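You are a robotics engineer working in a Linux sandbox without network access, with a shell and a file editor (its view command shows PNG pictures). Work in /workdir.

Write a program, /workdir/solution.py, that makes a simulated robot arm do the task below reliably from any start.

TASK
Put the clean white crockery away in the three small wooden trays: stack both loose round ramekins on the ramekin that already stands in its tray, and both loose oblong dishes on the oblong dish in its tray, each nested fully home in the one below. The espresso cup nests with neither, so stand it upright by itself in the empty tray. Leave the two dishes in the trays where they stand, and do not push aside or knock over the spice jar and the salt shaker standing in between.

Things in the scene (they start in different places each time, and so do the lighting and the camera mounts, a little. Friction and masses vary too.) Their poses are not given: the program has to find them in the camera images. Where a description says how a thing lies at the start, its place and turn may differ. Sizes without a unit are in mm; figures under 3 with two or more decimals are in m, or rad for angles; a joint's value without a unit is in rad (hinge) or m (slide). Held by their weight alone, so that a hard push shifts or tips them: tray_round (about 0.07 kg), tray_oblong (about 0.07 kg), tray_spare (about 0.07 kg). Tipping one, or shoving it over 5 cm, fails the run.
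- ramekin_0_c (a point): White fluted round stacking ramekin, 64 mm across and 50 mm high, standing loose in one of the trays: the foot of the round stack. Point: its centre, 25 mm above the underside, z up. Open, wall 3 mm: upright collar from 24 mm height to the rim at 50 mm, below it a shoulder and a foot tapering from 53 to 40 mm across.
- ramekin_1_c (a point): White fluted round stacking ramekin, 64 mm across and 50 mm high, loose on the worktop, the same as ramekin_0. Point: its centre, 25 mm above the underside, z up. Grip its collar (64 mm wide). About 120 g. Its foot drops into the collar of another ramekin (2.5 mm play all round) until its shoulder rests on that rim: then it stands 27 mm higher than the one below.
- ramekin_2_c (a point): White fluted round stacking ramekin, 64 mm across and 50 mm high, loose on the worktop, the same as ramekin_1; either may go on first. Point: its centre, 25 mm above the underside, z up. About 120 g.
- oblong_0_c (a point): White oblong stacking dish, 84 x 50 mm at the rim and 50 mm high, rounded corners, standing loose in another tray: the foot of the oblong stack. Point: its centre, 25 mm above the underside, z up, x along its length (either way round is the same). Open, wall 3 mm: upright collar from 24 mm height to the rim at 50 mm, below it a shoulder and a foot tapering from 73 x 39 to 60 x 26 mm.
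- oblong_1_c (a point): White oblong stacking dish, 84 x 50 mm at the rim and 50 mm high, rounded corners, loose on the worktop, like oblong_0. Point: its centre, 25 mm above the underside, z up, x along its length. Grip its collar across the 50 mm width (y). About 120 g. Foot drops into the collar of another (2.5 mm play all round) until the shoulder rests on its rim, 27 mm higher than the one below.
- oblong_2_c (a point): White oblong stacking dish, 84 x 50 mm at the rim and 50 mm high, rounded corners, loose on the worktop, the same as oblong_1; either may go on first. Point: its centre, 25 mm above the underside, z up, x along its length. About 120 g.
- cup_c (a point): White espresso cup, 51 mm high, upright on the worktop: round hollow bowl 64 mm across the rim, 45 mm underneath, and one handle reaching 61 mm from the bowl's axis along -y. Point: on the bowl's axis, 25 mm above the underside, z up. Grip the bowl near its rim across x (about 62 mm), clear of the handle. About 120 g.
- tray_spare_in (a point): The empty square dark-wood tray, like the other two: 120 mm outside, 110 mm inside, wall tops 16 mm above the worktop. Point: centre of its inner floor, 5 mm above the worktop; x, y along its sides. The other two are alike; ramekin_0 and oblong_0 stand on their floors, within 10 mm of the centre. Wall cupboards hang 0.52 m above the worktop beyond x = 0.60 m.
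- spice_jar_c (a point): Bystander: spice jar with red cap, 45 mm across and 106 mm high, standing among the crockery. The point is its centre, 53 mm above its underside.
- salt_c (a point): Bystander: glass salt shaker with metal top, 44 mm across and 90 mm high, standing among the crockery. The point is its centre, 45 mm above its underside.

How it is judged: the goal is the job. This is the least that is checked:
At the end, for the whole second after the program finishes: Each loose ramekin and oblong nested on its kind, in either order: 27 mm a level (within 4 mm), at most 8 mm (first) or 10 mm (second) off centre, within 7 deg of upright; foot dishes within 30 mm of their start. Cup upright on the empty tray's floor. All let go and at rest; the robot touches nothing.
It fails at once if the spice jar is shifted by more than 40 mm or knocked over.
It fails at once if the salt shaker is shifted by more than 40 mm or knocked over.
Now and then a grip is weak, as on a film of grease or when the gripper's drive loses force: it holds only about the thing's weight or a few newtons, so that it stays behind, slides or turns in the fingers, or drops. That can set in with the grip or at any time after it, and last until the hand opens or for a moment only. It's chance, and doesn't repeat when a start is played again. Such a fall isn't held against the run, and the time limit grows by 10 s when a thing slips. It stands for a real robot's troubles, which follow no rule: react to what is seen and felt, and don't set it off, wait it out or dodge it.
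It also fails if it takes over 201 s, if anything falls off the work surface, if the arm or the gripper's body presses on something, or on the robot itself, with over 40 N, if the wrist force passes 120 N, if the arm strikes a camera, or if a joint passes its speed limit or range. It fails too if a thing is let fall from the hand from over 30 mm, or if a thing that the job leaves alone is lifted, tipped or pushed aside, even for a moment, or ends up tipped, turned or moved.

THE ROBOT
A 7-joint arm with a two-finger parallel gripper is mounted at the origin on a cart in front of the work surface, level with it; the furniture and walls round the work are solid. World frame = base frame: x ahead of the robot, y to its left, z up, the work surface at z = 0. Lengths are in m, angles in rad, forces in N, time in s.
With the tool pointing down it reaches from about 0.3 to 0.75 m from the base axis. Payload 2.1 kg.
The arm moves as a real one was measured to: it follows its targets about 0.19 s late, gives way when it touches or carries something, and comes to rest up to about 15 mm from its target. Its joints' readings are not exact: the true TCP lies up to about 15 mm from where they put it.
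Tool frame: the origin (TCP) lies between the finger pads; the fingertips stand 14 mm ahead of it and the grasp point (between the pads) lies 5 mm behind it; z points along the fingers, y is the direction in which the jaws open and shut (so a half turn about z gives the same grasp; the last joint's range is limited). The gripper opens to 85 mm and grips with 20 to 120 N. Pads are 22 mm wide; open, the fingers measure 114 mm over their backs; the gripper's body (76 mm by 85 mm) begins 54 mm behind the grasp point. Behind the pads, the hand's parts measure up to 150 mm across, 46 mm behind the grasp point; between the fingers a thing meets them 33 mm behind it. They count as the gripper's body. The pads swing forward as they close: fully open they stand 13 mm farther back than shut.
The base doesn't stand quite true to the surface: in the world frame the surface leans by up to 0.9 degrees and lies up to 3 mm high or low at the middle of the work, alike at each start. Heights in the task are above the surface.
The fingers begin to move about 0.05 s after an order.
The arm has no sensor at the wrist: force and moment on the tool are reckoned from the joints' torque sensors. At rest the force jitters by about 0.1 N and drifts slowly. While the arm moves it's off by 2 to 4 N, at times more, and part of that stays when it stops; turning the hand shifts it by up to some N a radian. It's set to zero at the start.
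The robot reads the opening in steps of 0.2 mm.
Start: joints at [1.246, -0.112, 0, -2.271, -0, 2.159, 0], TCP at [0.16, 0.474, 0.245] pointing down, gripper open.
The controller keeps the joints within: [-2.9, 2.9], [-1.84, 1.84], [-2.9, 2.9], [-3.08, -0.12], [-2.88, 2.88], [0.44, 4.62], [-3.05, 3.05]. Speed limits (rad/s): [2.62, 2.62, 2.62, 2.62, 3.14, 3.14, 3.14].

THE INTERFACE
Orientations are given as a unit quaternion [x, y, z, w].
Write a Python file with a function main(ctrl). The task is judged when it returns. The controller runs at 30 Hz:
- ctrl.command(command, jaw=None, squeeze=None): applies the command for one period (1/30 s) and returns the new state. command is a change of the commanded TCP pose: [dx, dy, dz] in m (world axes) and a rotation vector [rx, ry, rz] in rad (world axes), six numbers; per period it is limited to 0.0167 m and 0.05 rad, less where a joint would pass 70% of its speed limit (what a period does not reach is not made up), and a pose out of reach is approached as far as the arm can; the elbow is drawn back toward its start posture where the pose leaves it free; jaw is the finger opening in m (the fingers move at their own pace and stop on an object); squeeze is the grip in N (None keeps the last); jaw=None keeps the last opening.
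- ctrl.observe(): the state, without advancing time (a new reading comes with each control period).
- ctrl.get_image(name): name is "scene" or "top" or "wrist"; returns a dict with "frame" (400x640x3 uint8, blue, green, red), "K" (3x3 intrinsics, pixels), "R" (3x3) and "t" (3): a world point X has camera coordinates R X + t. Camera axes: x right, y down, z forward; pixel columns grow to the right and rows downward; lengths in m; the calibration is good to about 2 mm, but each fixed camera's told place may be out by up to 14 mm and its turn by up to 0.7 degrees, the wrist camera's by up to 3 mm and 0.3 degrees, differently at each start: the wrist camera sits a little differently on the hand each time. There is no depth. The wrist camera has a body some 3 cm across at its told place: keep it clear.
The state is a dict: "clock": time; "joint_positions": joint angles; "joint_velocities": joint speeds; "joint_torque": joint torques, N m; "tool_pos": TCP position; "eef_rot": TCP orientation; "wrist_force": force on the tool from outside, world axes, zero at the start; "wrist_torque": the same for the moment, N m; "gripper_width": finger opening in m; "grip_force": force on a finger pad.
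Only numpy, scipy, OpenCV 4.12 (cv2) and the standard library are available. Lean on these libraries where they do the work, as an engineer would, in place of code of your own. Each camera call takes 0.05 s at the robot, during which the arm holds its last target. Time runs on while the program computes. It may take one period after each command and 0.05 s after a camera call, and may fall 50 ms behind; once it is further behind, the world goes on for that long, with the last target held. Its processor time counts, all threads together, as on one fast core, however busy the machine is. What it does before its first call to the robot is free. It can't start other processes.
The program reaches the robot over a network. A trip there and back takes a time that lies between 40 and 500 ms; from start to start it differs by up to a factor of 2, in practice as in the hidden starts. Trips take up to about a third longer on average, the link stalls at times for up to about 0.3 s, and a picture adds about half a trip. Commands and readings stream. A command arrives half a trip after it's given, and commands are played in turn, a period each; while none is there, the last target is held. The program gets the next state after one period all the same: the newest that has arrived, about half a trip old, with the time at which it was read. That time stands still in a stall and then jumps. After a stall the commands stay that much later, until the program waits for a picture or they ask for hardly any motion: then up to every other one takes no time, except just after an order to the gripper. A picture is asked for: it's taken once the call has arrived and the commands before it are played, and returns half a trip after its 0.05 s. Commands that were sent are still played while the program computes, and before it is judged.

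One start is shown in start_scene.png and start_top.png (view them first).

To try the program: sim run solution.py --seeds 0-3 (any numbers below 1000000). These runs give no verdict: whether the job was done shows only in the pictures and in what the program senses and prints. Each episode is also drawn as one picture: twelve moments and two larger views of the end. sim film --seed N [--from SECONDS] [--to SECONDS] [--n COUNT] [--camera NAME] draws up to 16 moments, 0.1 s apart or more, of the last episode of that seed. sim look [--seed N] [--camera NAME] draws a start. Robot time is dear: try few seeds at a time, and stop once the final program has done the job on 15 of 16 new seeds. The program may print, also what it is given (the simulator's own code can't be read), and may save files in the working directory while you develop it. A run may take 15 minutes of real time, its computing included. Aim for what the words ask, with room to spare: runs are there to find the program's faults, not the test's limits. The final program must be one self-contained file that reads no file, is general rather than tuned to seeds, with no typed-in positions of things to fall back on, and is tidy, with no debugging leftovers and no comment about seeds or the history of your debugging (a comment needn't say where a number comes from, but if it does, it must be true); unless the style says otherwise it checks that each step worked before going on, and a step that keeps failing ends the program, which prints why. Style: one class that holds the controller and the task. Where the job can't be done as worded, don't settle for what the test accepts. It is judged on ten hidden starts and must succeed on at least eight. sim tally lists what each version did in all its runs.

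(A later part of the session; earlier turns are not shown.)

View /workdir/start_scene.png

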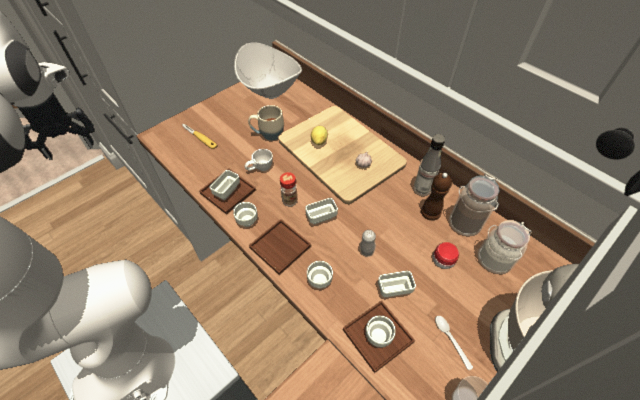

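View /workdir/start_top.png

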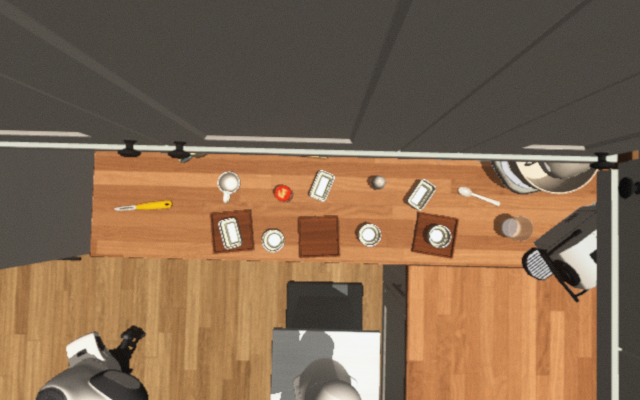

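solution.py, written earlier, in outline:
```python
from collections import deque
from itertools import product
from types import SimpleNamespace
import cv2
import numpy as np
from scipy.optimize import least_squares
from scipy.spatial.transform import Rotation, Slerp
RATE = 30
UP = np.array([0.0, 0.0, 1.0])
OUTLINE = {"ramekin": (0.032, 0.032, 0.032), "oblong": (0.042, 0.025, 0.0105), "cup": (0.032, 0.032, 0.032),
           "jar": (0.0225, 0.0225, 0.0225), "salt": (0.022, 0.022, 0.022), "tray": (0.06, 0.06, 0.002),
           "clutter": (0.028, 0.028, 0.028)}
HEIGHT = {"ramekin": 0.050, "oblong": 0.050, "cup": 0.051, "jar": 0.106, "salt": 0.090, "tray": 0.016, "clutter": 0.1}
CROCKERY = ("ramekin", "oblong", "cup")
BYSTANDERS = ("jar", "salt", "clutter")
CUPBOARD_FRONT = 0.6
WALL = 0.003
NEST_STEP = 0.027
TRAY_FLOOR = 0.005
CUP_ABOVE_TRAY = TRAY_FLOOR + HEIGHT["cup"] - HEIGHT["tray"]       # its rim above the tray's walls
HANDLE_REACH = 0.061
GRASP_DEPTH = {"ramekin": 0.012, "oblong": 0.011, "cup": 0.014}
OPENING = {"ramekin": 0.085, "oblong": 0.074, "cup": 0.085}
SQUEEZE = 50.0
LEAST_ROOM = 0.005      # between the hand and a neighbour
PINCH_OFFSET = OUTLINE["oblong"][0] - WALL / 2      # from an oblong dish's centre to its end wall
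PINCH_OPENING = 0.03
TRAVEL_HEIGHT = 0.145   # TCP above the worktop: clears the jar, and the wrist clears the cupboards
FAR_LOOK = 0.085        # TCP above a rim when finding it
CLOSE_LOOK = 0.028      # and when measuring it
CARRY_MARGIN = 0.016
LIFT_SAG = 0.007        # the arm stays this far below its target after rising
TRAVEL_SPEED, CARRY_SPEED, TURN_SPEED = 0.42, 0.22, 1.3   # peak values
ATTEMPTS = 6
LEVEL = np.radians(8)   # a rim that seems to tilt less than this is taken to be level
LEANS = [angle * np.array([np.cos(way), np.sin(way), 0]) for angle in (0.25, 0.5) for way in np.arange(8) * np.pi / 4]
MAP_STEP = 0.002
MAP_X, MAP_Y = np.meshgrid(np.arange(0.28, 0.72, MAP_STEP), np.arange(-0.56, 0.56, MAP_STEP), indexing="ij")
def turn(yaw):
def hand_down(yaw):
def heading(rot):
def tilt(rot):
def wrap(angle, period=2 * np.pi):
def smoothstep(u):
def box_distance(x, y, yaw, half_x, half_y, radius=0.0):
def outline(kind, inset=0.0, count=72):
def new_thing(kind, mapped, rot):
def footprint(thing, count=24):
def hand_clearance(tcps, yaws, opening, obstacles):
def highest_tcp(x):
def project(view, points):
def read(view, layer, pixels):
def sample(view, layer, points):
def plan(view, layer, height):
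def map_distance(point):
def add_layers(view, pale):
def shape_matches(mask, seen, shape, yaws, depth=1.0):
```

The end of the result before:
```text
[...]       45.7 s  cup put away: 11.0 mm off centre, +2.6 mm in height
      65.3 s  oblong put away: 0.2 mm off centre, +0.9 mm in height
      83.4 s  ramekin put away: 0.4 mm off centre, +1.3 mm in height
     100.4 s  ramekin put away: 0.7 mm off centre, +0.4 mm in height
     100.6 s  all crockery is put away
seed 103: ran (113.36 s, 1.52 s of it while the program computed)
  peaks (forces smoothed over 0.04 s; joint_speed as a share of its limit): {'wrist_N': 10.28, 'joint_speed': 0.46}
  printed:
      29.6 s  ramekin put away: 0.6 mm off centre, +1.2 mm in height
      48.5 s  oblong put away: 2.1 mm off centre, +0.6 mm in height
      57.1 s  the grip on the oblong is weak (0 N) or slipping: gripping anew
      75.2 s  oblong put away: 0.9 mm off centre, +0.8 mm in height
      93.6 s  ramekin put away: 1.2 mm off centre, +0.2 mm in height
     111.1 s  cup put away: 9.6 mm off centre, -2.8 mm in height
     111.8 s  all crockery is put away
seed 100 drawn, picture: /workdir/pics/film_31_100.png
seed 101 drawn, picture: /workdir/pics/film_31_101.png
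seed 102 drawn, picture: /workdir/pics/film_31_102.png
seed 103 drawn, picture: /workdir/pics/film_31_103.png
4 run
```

```bash
cd /workdir; p=$(sim film --seed 103 --from 55 --to 60 --n 8 --camera wrist | awk '{print $2}'); cp $p a.png; cat > ends.py <<'E'
import sys,glob,cv2,subprocess,numpy as np,os
rows=[]
for s in sys.argv[1:]:
    f=max(glob.glob(f'pics/film_*_{s}.png'),key=os.path.getmtime); im=cv2.imread(f)
    st=cv2.imread(subprocess.check_output(['sim','look','--seed',s,'--camera','top'],text=True).split()[1])
    st=cv2.resize(st,None,fx=450/400,fy=450/400)[:,60:660]
    c=lambda a:cv2.resize(a[140:320,80:530],None,fx=1.45,fy=1.45,interpolation=cv2.INTER_CUBIC)
    r=np.hstack([c(st),c(im[675:,600:]),cv2.resize(im[450:675,900:],(348,261))]); cv2.putText(r,s,(4,18),0,.6,(0,255,255),2); rows.append(r)
cv2.imwrite('m.png',np.vstack(rows))
E
python3 ends.py 100 101 102 103; sim run solution.py --seeds 104-107
```

View /workdir/a.png

View /workdir/m.png

```text
seed 104: ran (118.77 s, 1.32 s of it while the program computed)
  peaks (forces smoothed over 0.04 s; joint_speed as a share of its limit): {'wrist_N': 10.31, 'joint_speed': 0.45}
  printed:
      31.5 s  ramekin put away: 1.6 mm off centre, +0.2 mm in height
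      49.6 s  cup put away: 8.7 mm off centre, -1.5 mm in height
      67.3 s  ramekin put away: 1.1 mm off centre, +1.0 mm in height
      85.6 s  oblong put away: 2.1 mm off centre, +0.2 mm in height
      88.1 s  an oblong dish is hemmed in: moving it into the open first
     117.0 s  oblong put away: 1.8 mm off centre, +0.6 mm in height
     117.2 s  all crockery is put away
seed 105: ran (97.01 s, 1.1 s of it while the program computed)
  peaks (forces smoothed over 0.04 s; joint_speed as a share of its limit): {'wrist_N': 11.13, 'joint_speed': 0.46}
  printed:
      29.5 s  oblong put away: 1.2 mm off centre, +0.4 mm in height
      46.5 s  oblong put away: 0.5 mm off centre, +0.9 mm in height
      63.3 s  cup put away: 11.7 mm off centre, -0.5 mm in height
      79.4 s  ramekin put away: 1.0 mm off centre, +1.1 mm in height
      95.3 s  ramekin put away: 1.0 mm off centre, +0.4 mm in height
      95.5 s  all crockery is put away
seed 106: ran (122.44 s, 0.9 s of it while the program computed)
  peaks (forces smoothed over 0.04 s; joint_speed as a share of its limit): {'wrist_N': 10.74, 'joint_speed': 0.47}
  printed:
      29.3 s  cup put away: 7.8 mm off centre, -2.8 mm in height
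      48.5 s  ramekin put away: 1.6 mm off centre, +0.8 mm in height
      65.3 s  ramekin put away: 0.2 mm off centre, +0.8 mm in height
      82.2 s  oblong put away: 1.1 mm off centre, +0.2 mm in height
      84.6 s  an oblong dish is hemmed in: moving it into the open first
     102.8 s  the grip on the oblong is weak (0 N) or slipping: gripping anew
     120.6 s  oblong put away: 1.2 mm off centre, +0.8 mm in height
     120.8 s  all crockery is put away
seed 107: ran (95.57 s, 1.26 s of it while the program computed)
  peaks (forces smoothed over 0.04 s; joint_speed as a share of its limit): {'wrist_N': 11.45, 'joint_speed': 0.44}
  printed:
      26.3 s  ramekin put away: 0.5 mm off centre, +1.1 mm in height
      43.8 s  cup put away: 8.3 mm off centre, -1.8 mm in height
      62.0 s  ramekin put away: 1.1 mm off centre, +0.9 mm in height
      77.3 s  oblong put away: 1.7 mm off centre, +0.8 mm in height
      93.9 s  oblong put away: 2.1 mm off centre, -0.2 mm in height
      94.1 s  all crockery is put away
seed 104 drawn, picture: /workdir/pics/film_35_104.png
seed 105 drawn, picture: /workdir/pics/film_35_105.png
seed 106 drawn, picture: /workdir/pics/film_35_106.png
seed 107 drawn, picture: /workdir/pics/film_35_107.png
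4 run
```

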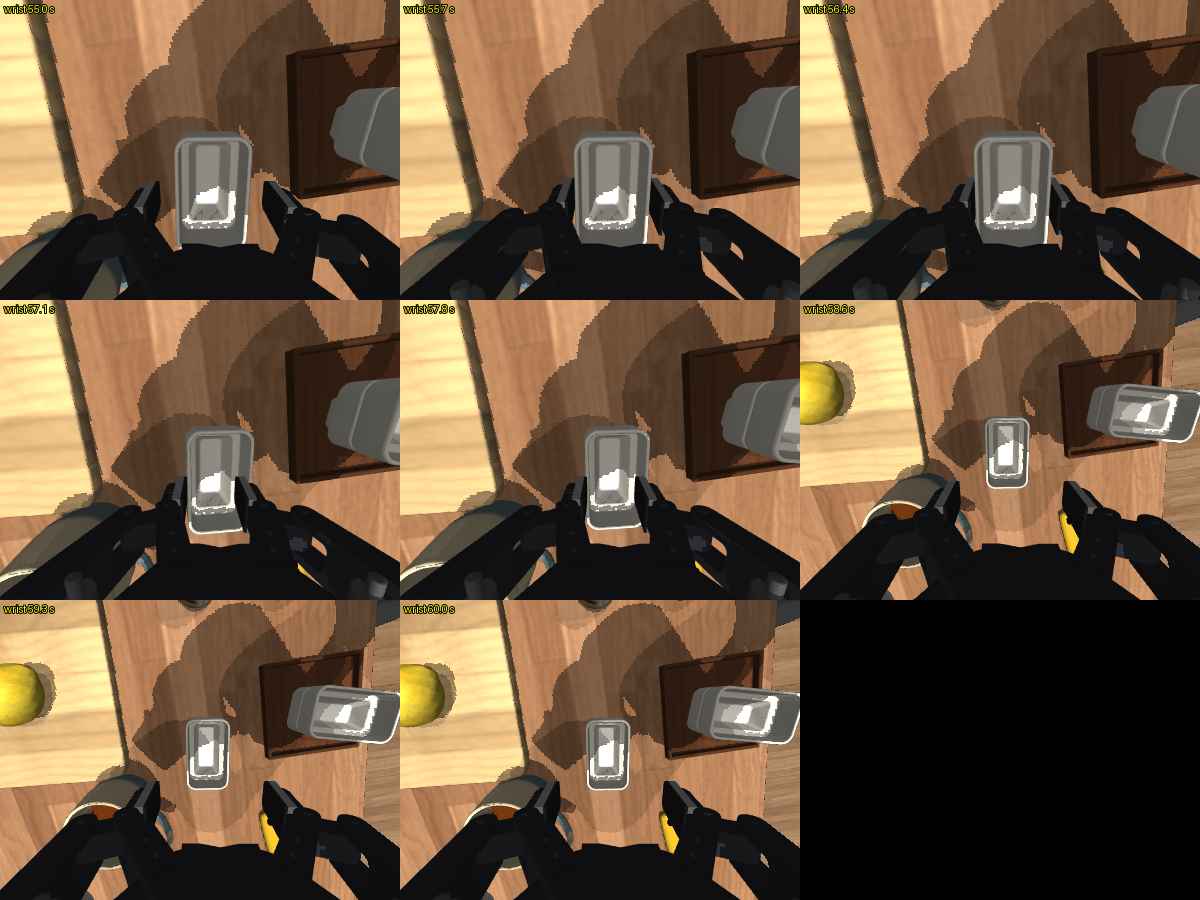

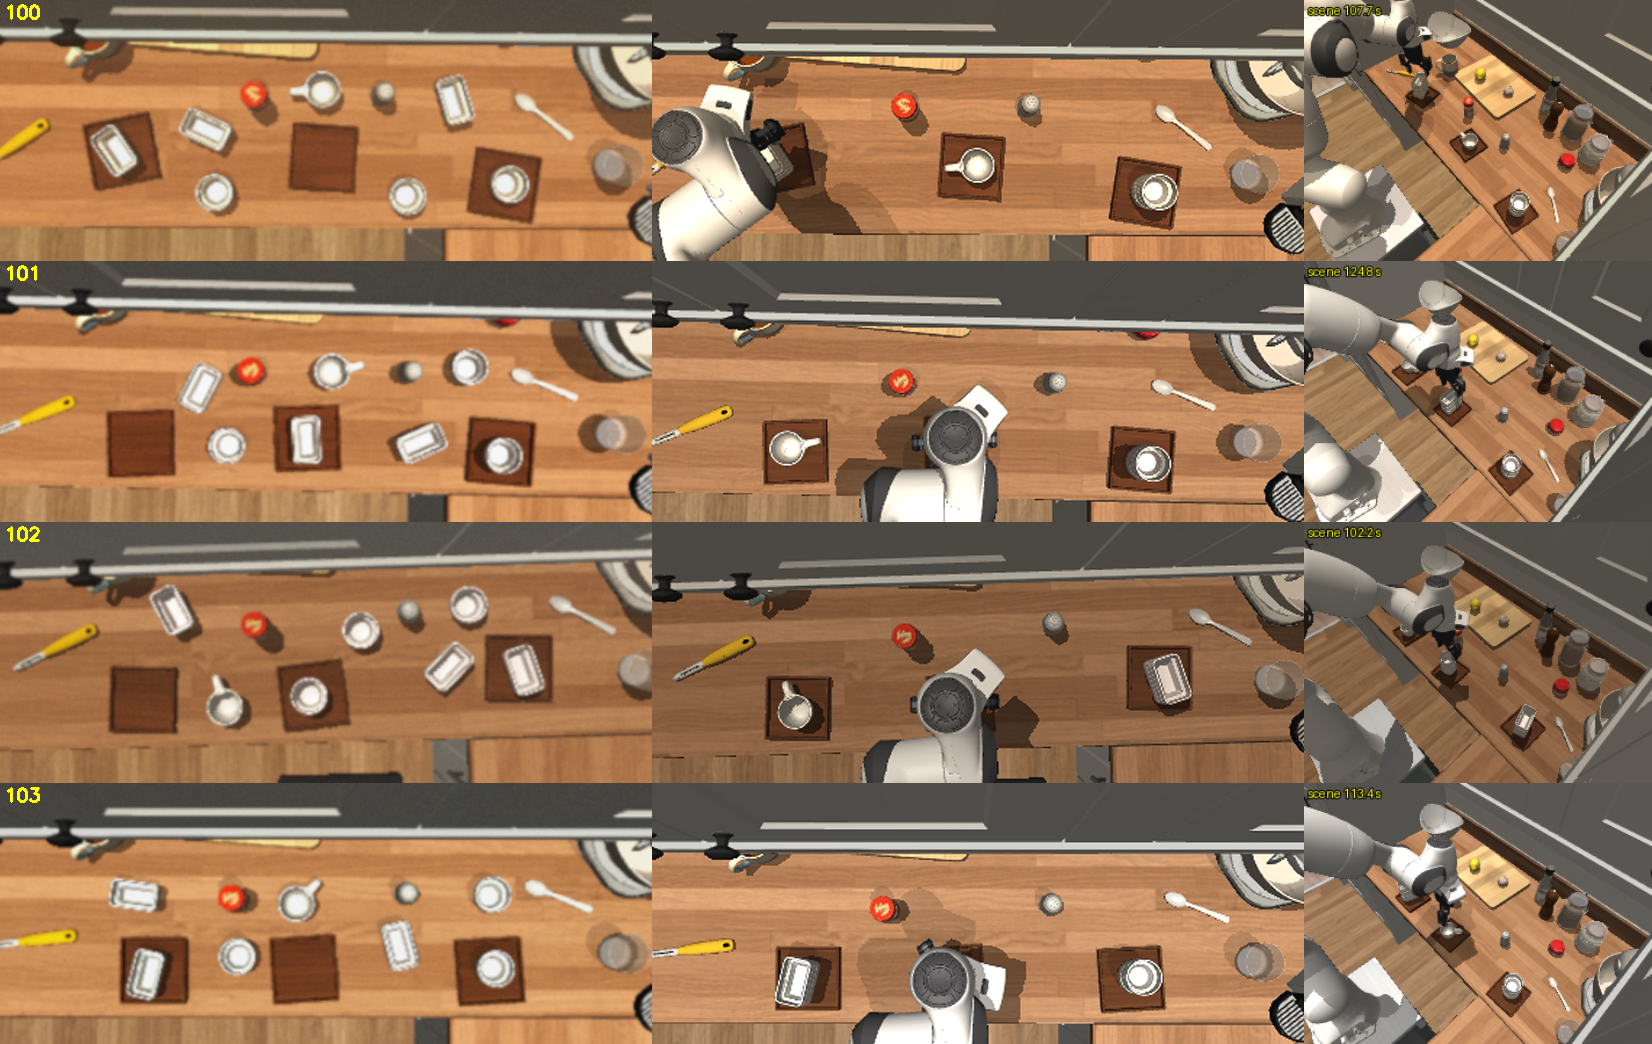

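```bash
cd /workdir; sim run solution.py --seeds 108-111; python3 ends.py 104 105 106 107 108 109 110 111
```

View /workdir/m.png

```text
seed 108: ran (101.35 s, 1.28 s of it while the program computed)
  peaks (forces smoothed over 0.04 s; joint_speed as a share of its limit): {'wrist_N': 10.28, 'joint_speed': 0.4}
  printed:
      27.8 s  ramekin put away: 0.3 mm off centre, +0.6 mm in height
      46.3 s  cup put away: 13.6 mm off centre, -2.4 mm in height
      65.6 s  ramekin put away: 0.2 mm off centre, +1.1 mm in height
      82.6 s  oblong put away: 1.4 mm off centre, +1.7 mm in height
      99.6 s  oblong put away: 1.3 mm off centre, +0.4 mm in height
      99.8 s  all crockery is put away
seed 109: ran (111.6 s, 1.03 s of it while the program computed)
  peaks (forces smoothed over 0.04 s; joint_speed as a share of its limit): {'wrist_N': 11.69, 'joint_speed': 0.42}
  printed:
      27.7 s  ramekin put away: 0.6 mm off centre, +0.8 mm in height
      46.1 s  oblong put away: 0.9 mm off centre, +0.6 mm in height
      64.2 s  ramekin put away: 0.1 mm off centre, +0.7 mm in height
      80.0 s  cup put away: 10.0 mm off centre, -1.1 mm in height
      82.2 s  an oblong dish is hemmed in: moving it into the open first
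     109.9 s  oblong put away: 1.4 mm off centre, +0.6 mm in height
     110.1 s  all crockery is put away
seed 110: ran (103.57 s, 0.85 s of it while the program computed)
  peaks (forces smoothed over 0.04 s; joint_speed as a share of its limit): {'wrist_N': 11.25, 'joint_speed': 0.46}
  printed:
      31.4 s  oblong put away: 1.5 mm off centre, +0.7 mm in height
      49.3 s  oblong put away: 0.6 mm off centre, +0.9 mm in height
      66.0 s  cup put away: 12.0 mm off centre, -1.9 mm in height
      84.8 s  ramekin put away: 0.8 mm off centre, +0.6 mm in height
     101.9 s  ramekin put away: 0.3 mm off centre, +1.1 mm in height
     102.1 s  all crockery is put away
seed 111: ran (103.32 s, 1.23 s of it while the program computed)
  peaks (forces smoothed over 0.04 s; joint_speed as a share of its limit): {'wrist_N': 10.8, 'joint_speed': 0.46}
  printed:
      28.8 s  ramekin put away: 0.5 mm off centre, +0.6 mm in height
      46.0 s  ramekin put away: 0.3 mm off centre, +0.6 mm in height
      65.4 s  cup put away: 12.4 mm off centre, -4.1 mm in height
      84.7 s  oblong put away: 1.0 mm off centre, +0.5 mm in height
     101.6 s  oblong put away: 0.5 mm off centre, +1.0 mm in height
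     101.8 s  all crockery is put away
seed 108 drawn, picture: /workdir/pics/film_39_108.png
seed 109 drawn, picture: /workdir/pics/film_39_109.png
seed 110 drawn, picture: /workdir/pics/film_39_110.png
seed 111 drawn, picture: /workdir/pics/film_39_111.png
4 run
```

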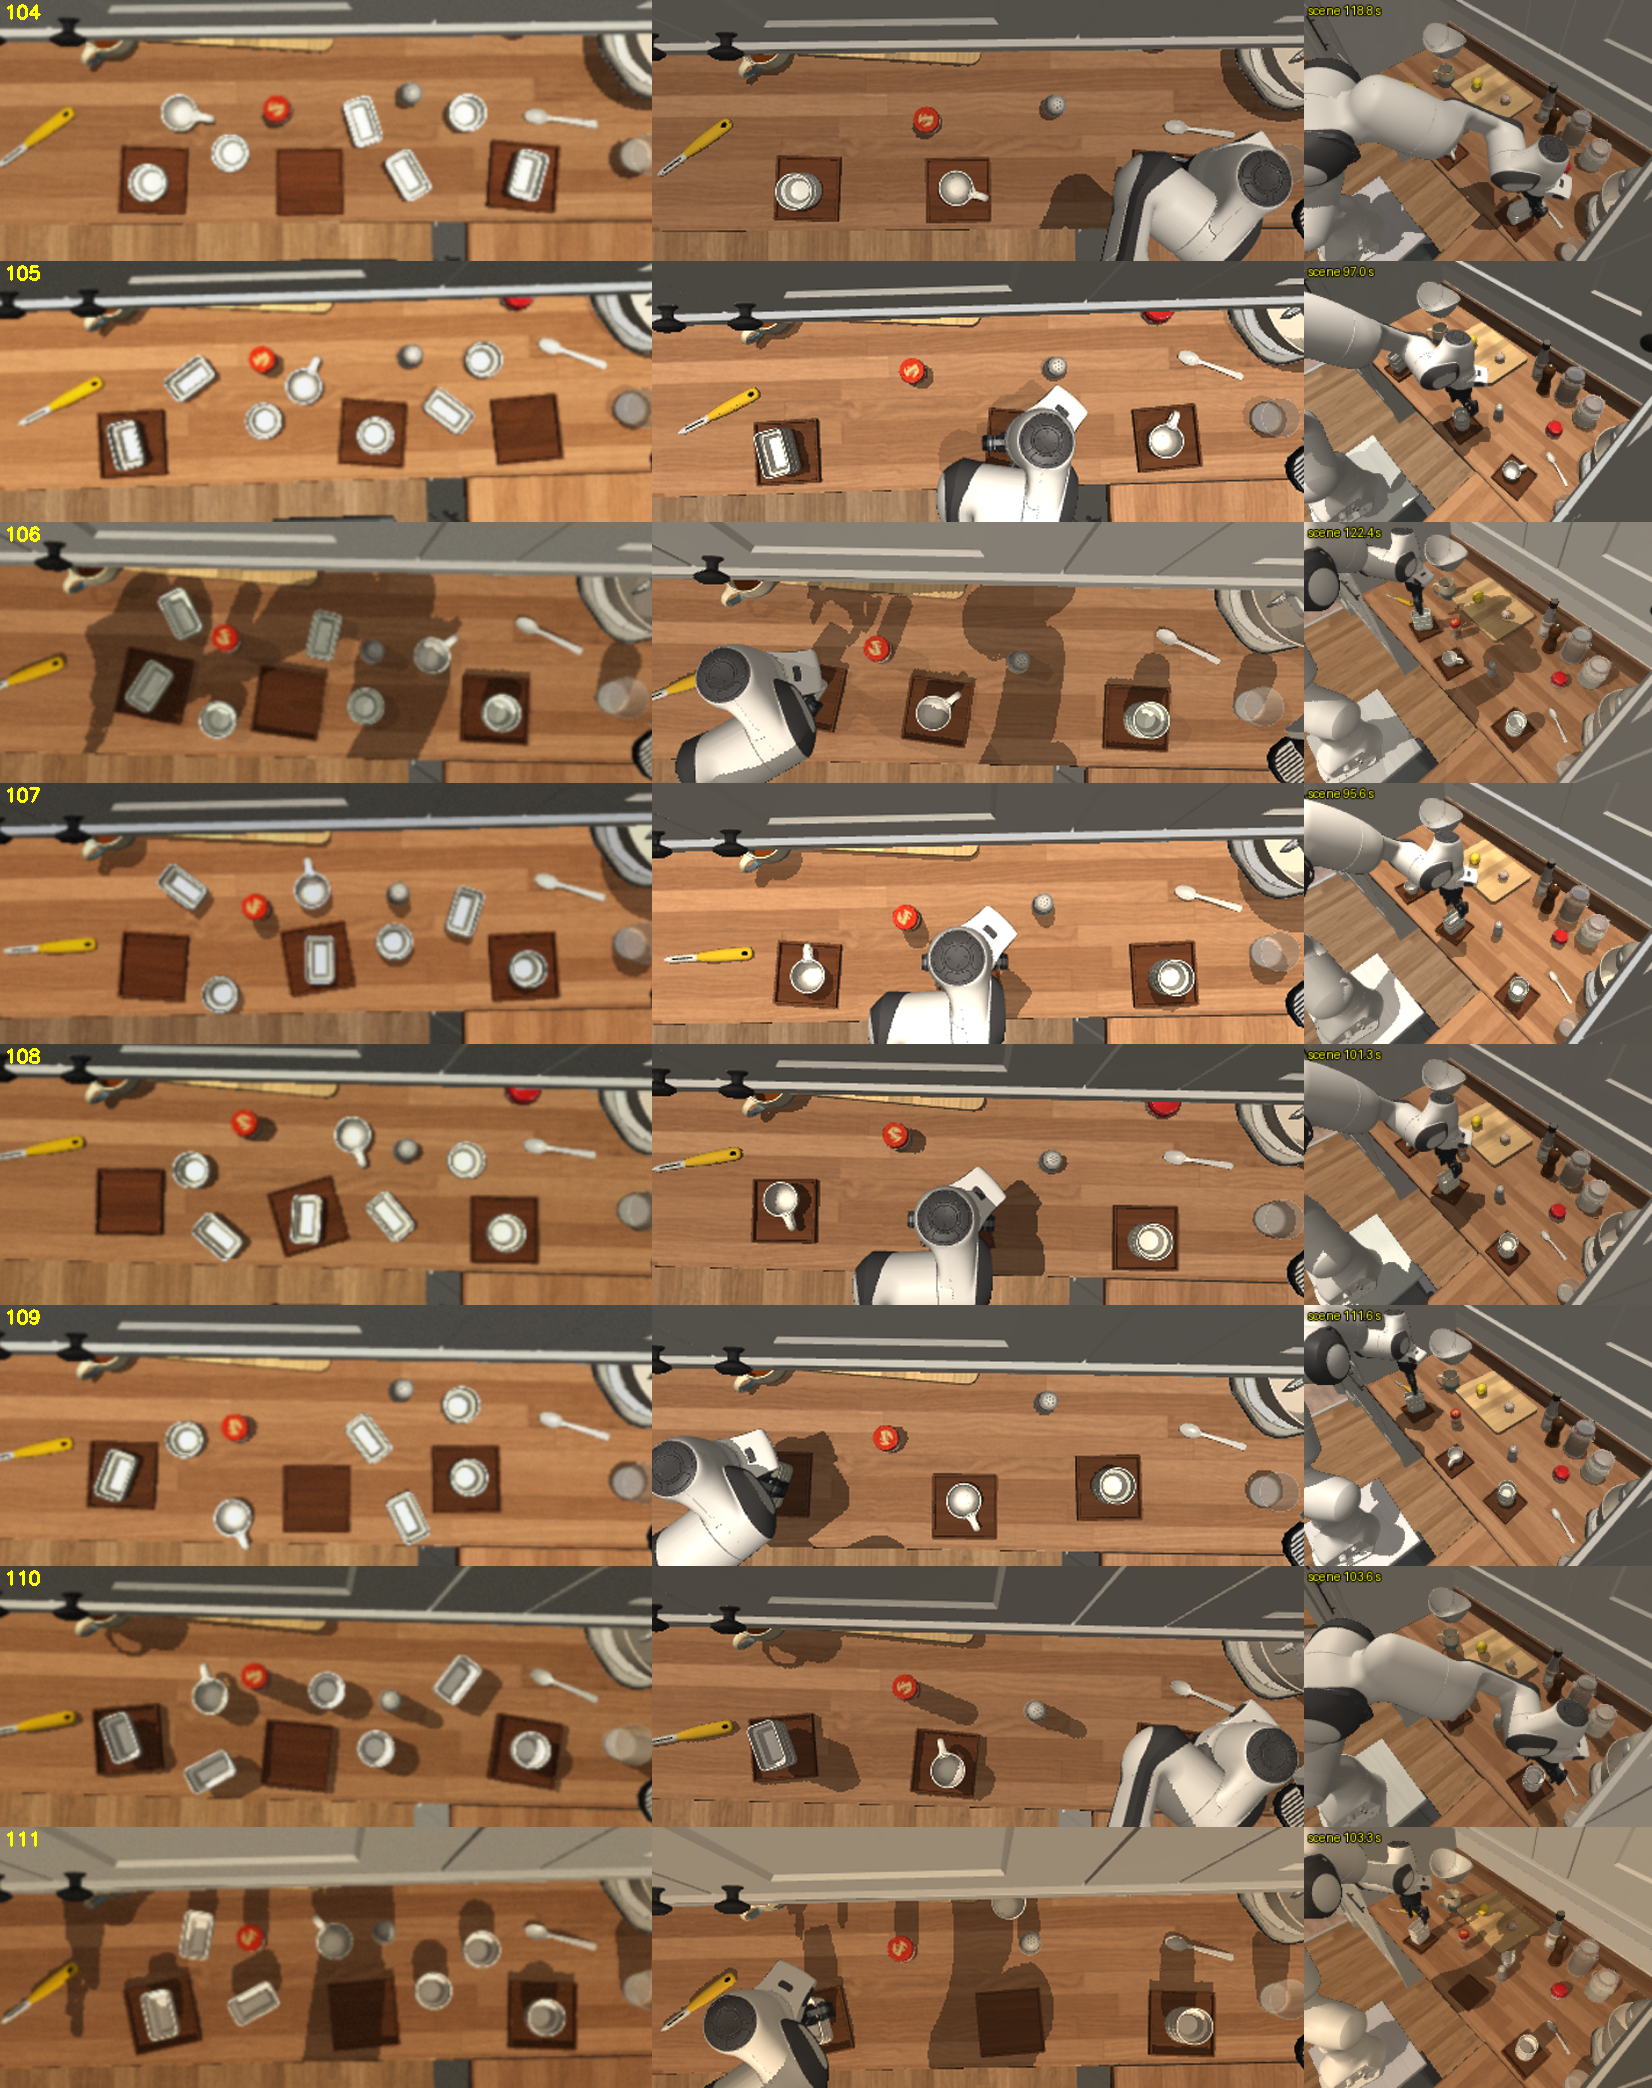

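```bash
cd /workdir; for s in $(seq 100 111); do p=$(sim look --seed $s --camera top | awk '{print $2}'); cp $p tops/$s.png; done; cat > b1.py <<'E'
import pickle,glob
from solution import *
base=pickle.load(open(glob.glob('d/p0*')[0],'rb'))['top']
rows=[]
for s in ('111','106','20','25','23','04','03'):
    v=dict(base,frame=cv2.imread(f'tops/{s}.png'))
    tr,cr,by,pale=map_worktop(v); print(s,[np.round(t.pos[:2],3).tolist() for t in tr])
    c=plan(v,'frame',.016); f=cv2.GaussianBlur(c.astype('f'),(0,0),1)+1
    wt=(np.abs(MAP_X-.48)<.1)&(np.abs(MAP_Y)<.4)
    gr=f[...,1]/f[...,2]; gr=gr/np.median(gr[wt])
    dark=(c[...,1]<.66*np.median(c[...,1][wt]))*255
    g=lambda a:cv2.cvtColor(np.clip(a,0,255).astype('u1'),8)
    rows.append(np.hstack([a[10:200,20:-20][::-1,::-1] for a in (c,g(dark),g((gr-.6)*500))]))
cv2.imwrite('m.png',np.vstack(rows))
E
python3 b1.py
```

View /workdir/m.png

```text
111 [[0.388, -0.374], [0.402, 0.302], [0.624, -0.052]]
106 [[0.444, 0.316], [0.39, -0.29], [0.41, 0.078]]
20 [[0.412, 0.336], [0.42, -0.04], [0.402, -0.308]]
25 [[0.408, -0.286], [0.448, 0.368], [0.438, -0.014]]
23 [[0.408, -0.32], [0.442, 0.322], [0.44, 0.038]]
04 [[0.38, -0.284], [0.388, 0.024], [0.382, 0.372]]
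03 [[0.436, 0.33], [0.424, -0.024], [0.446, -0.302]]
```

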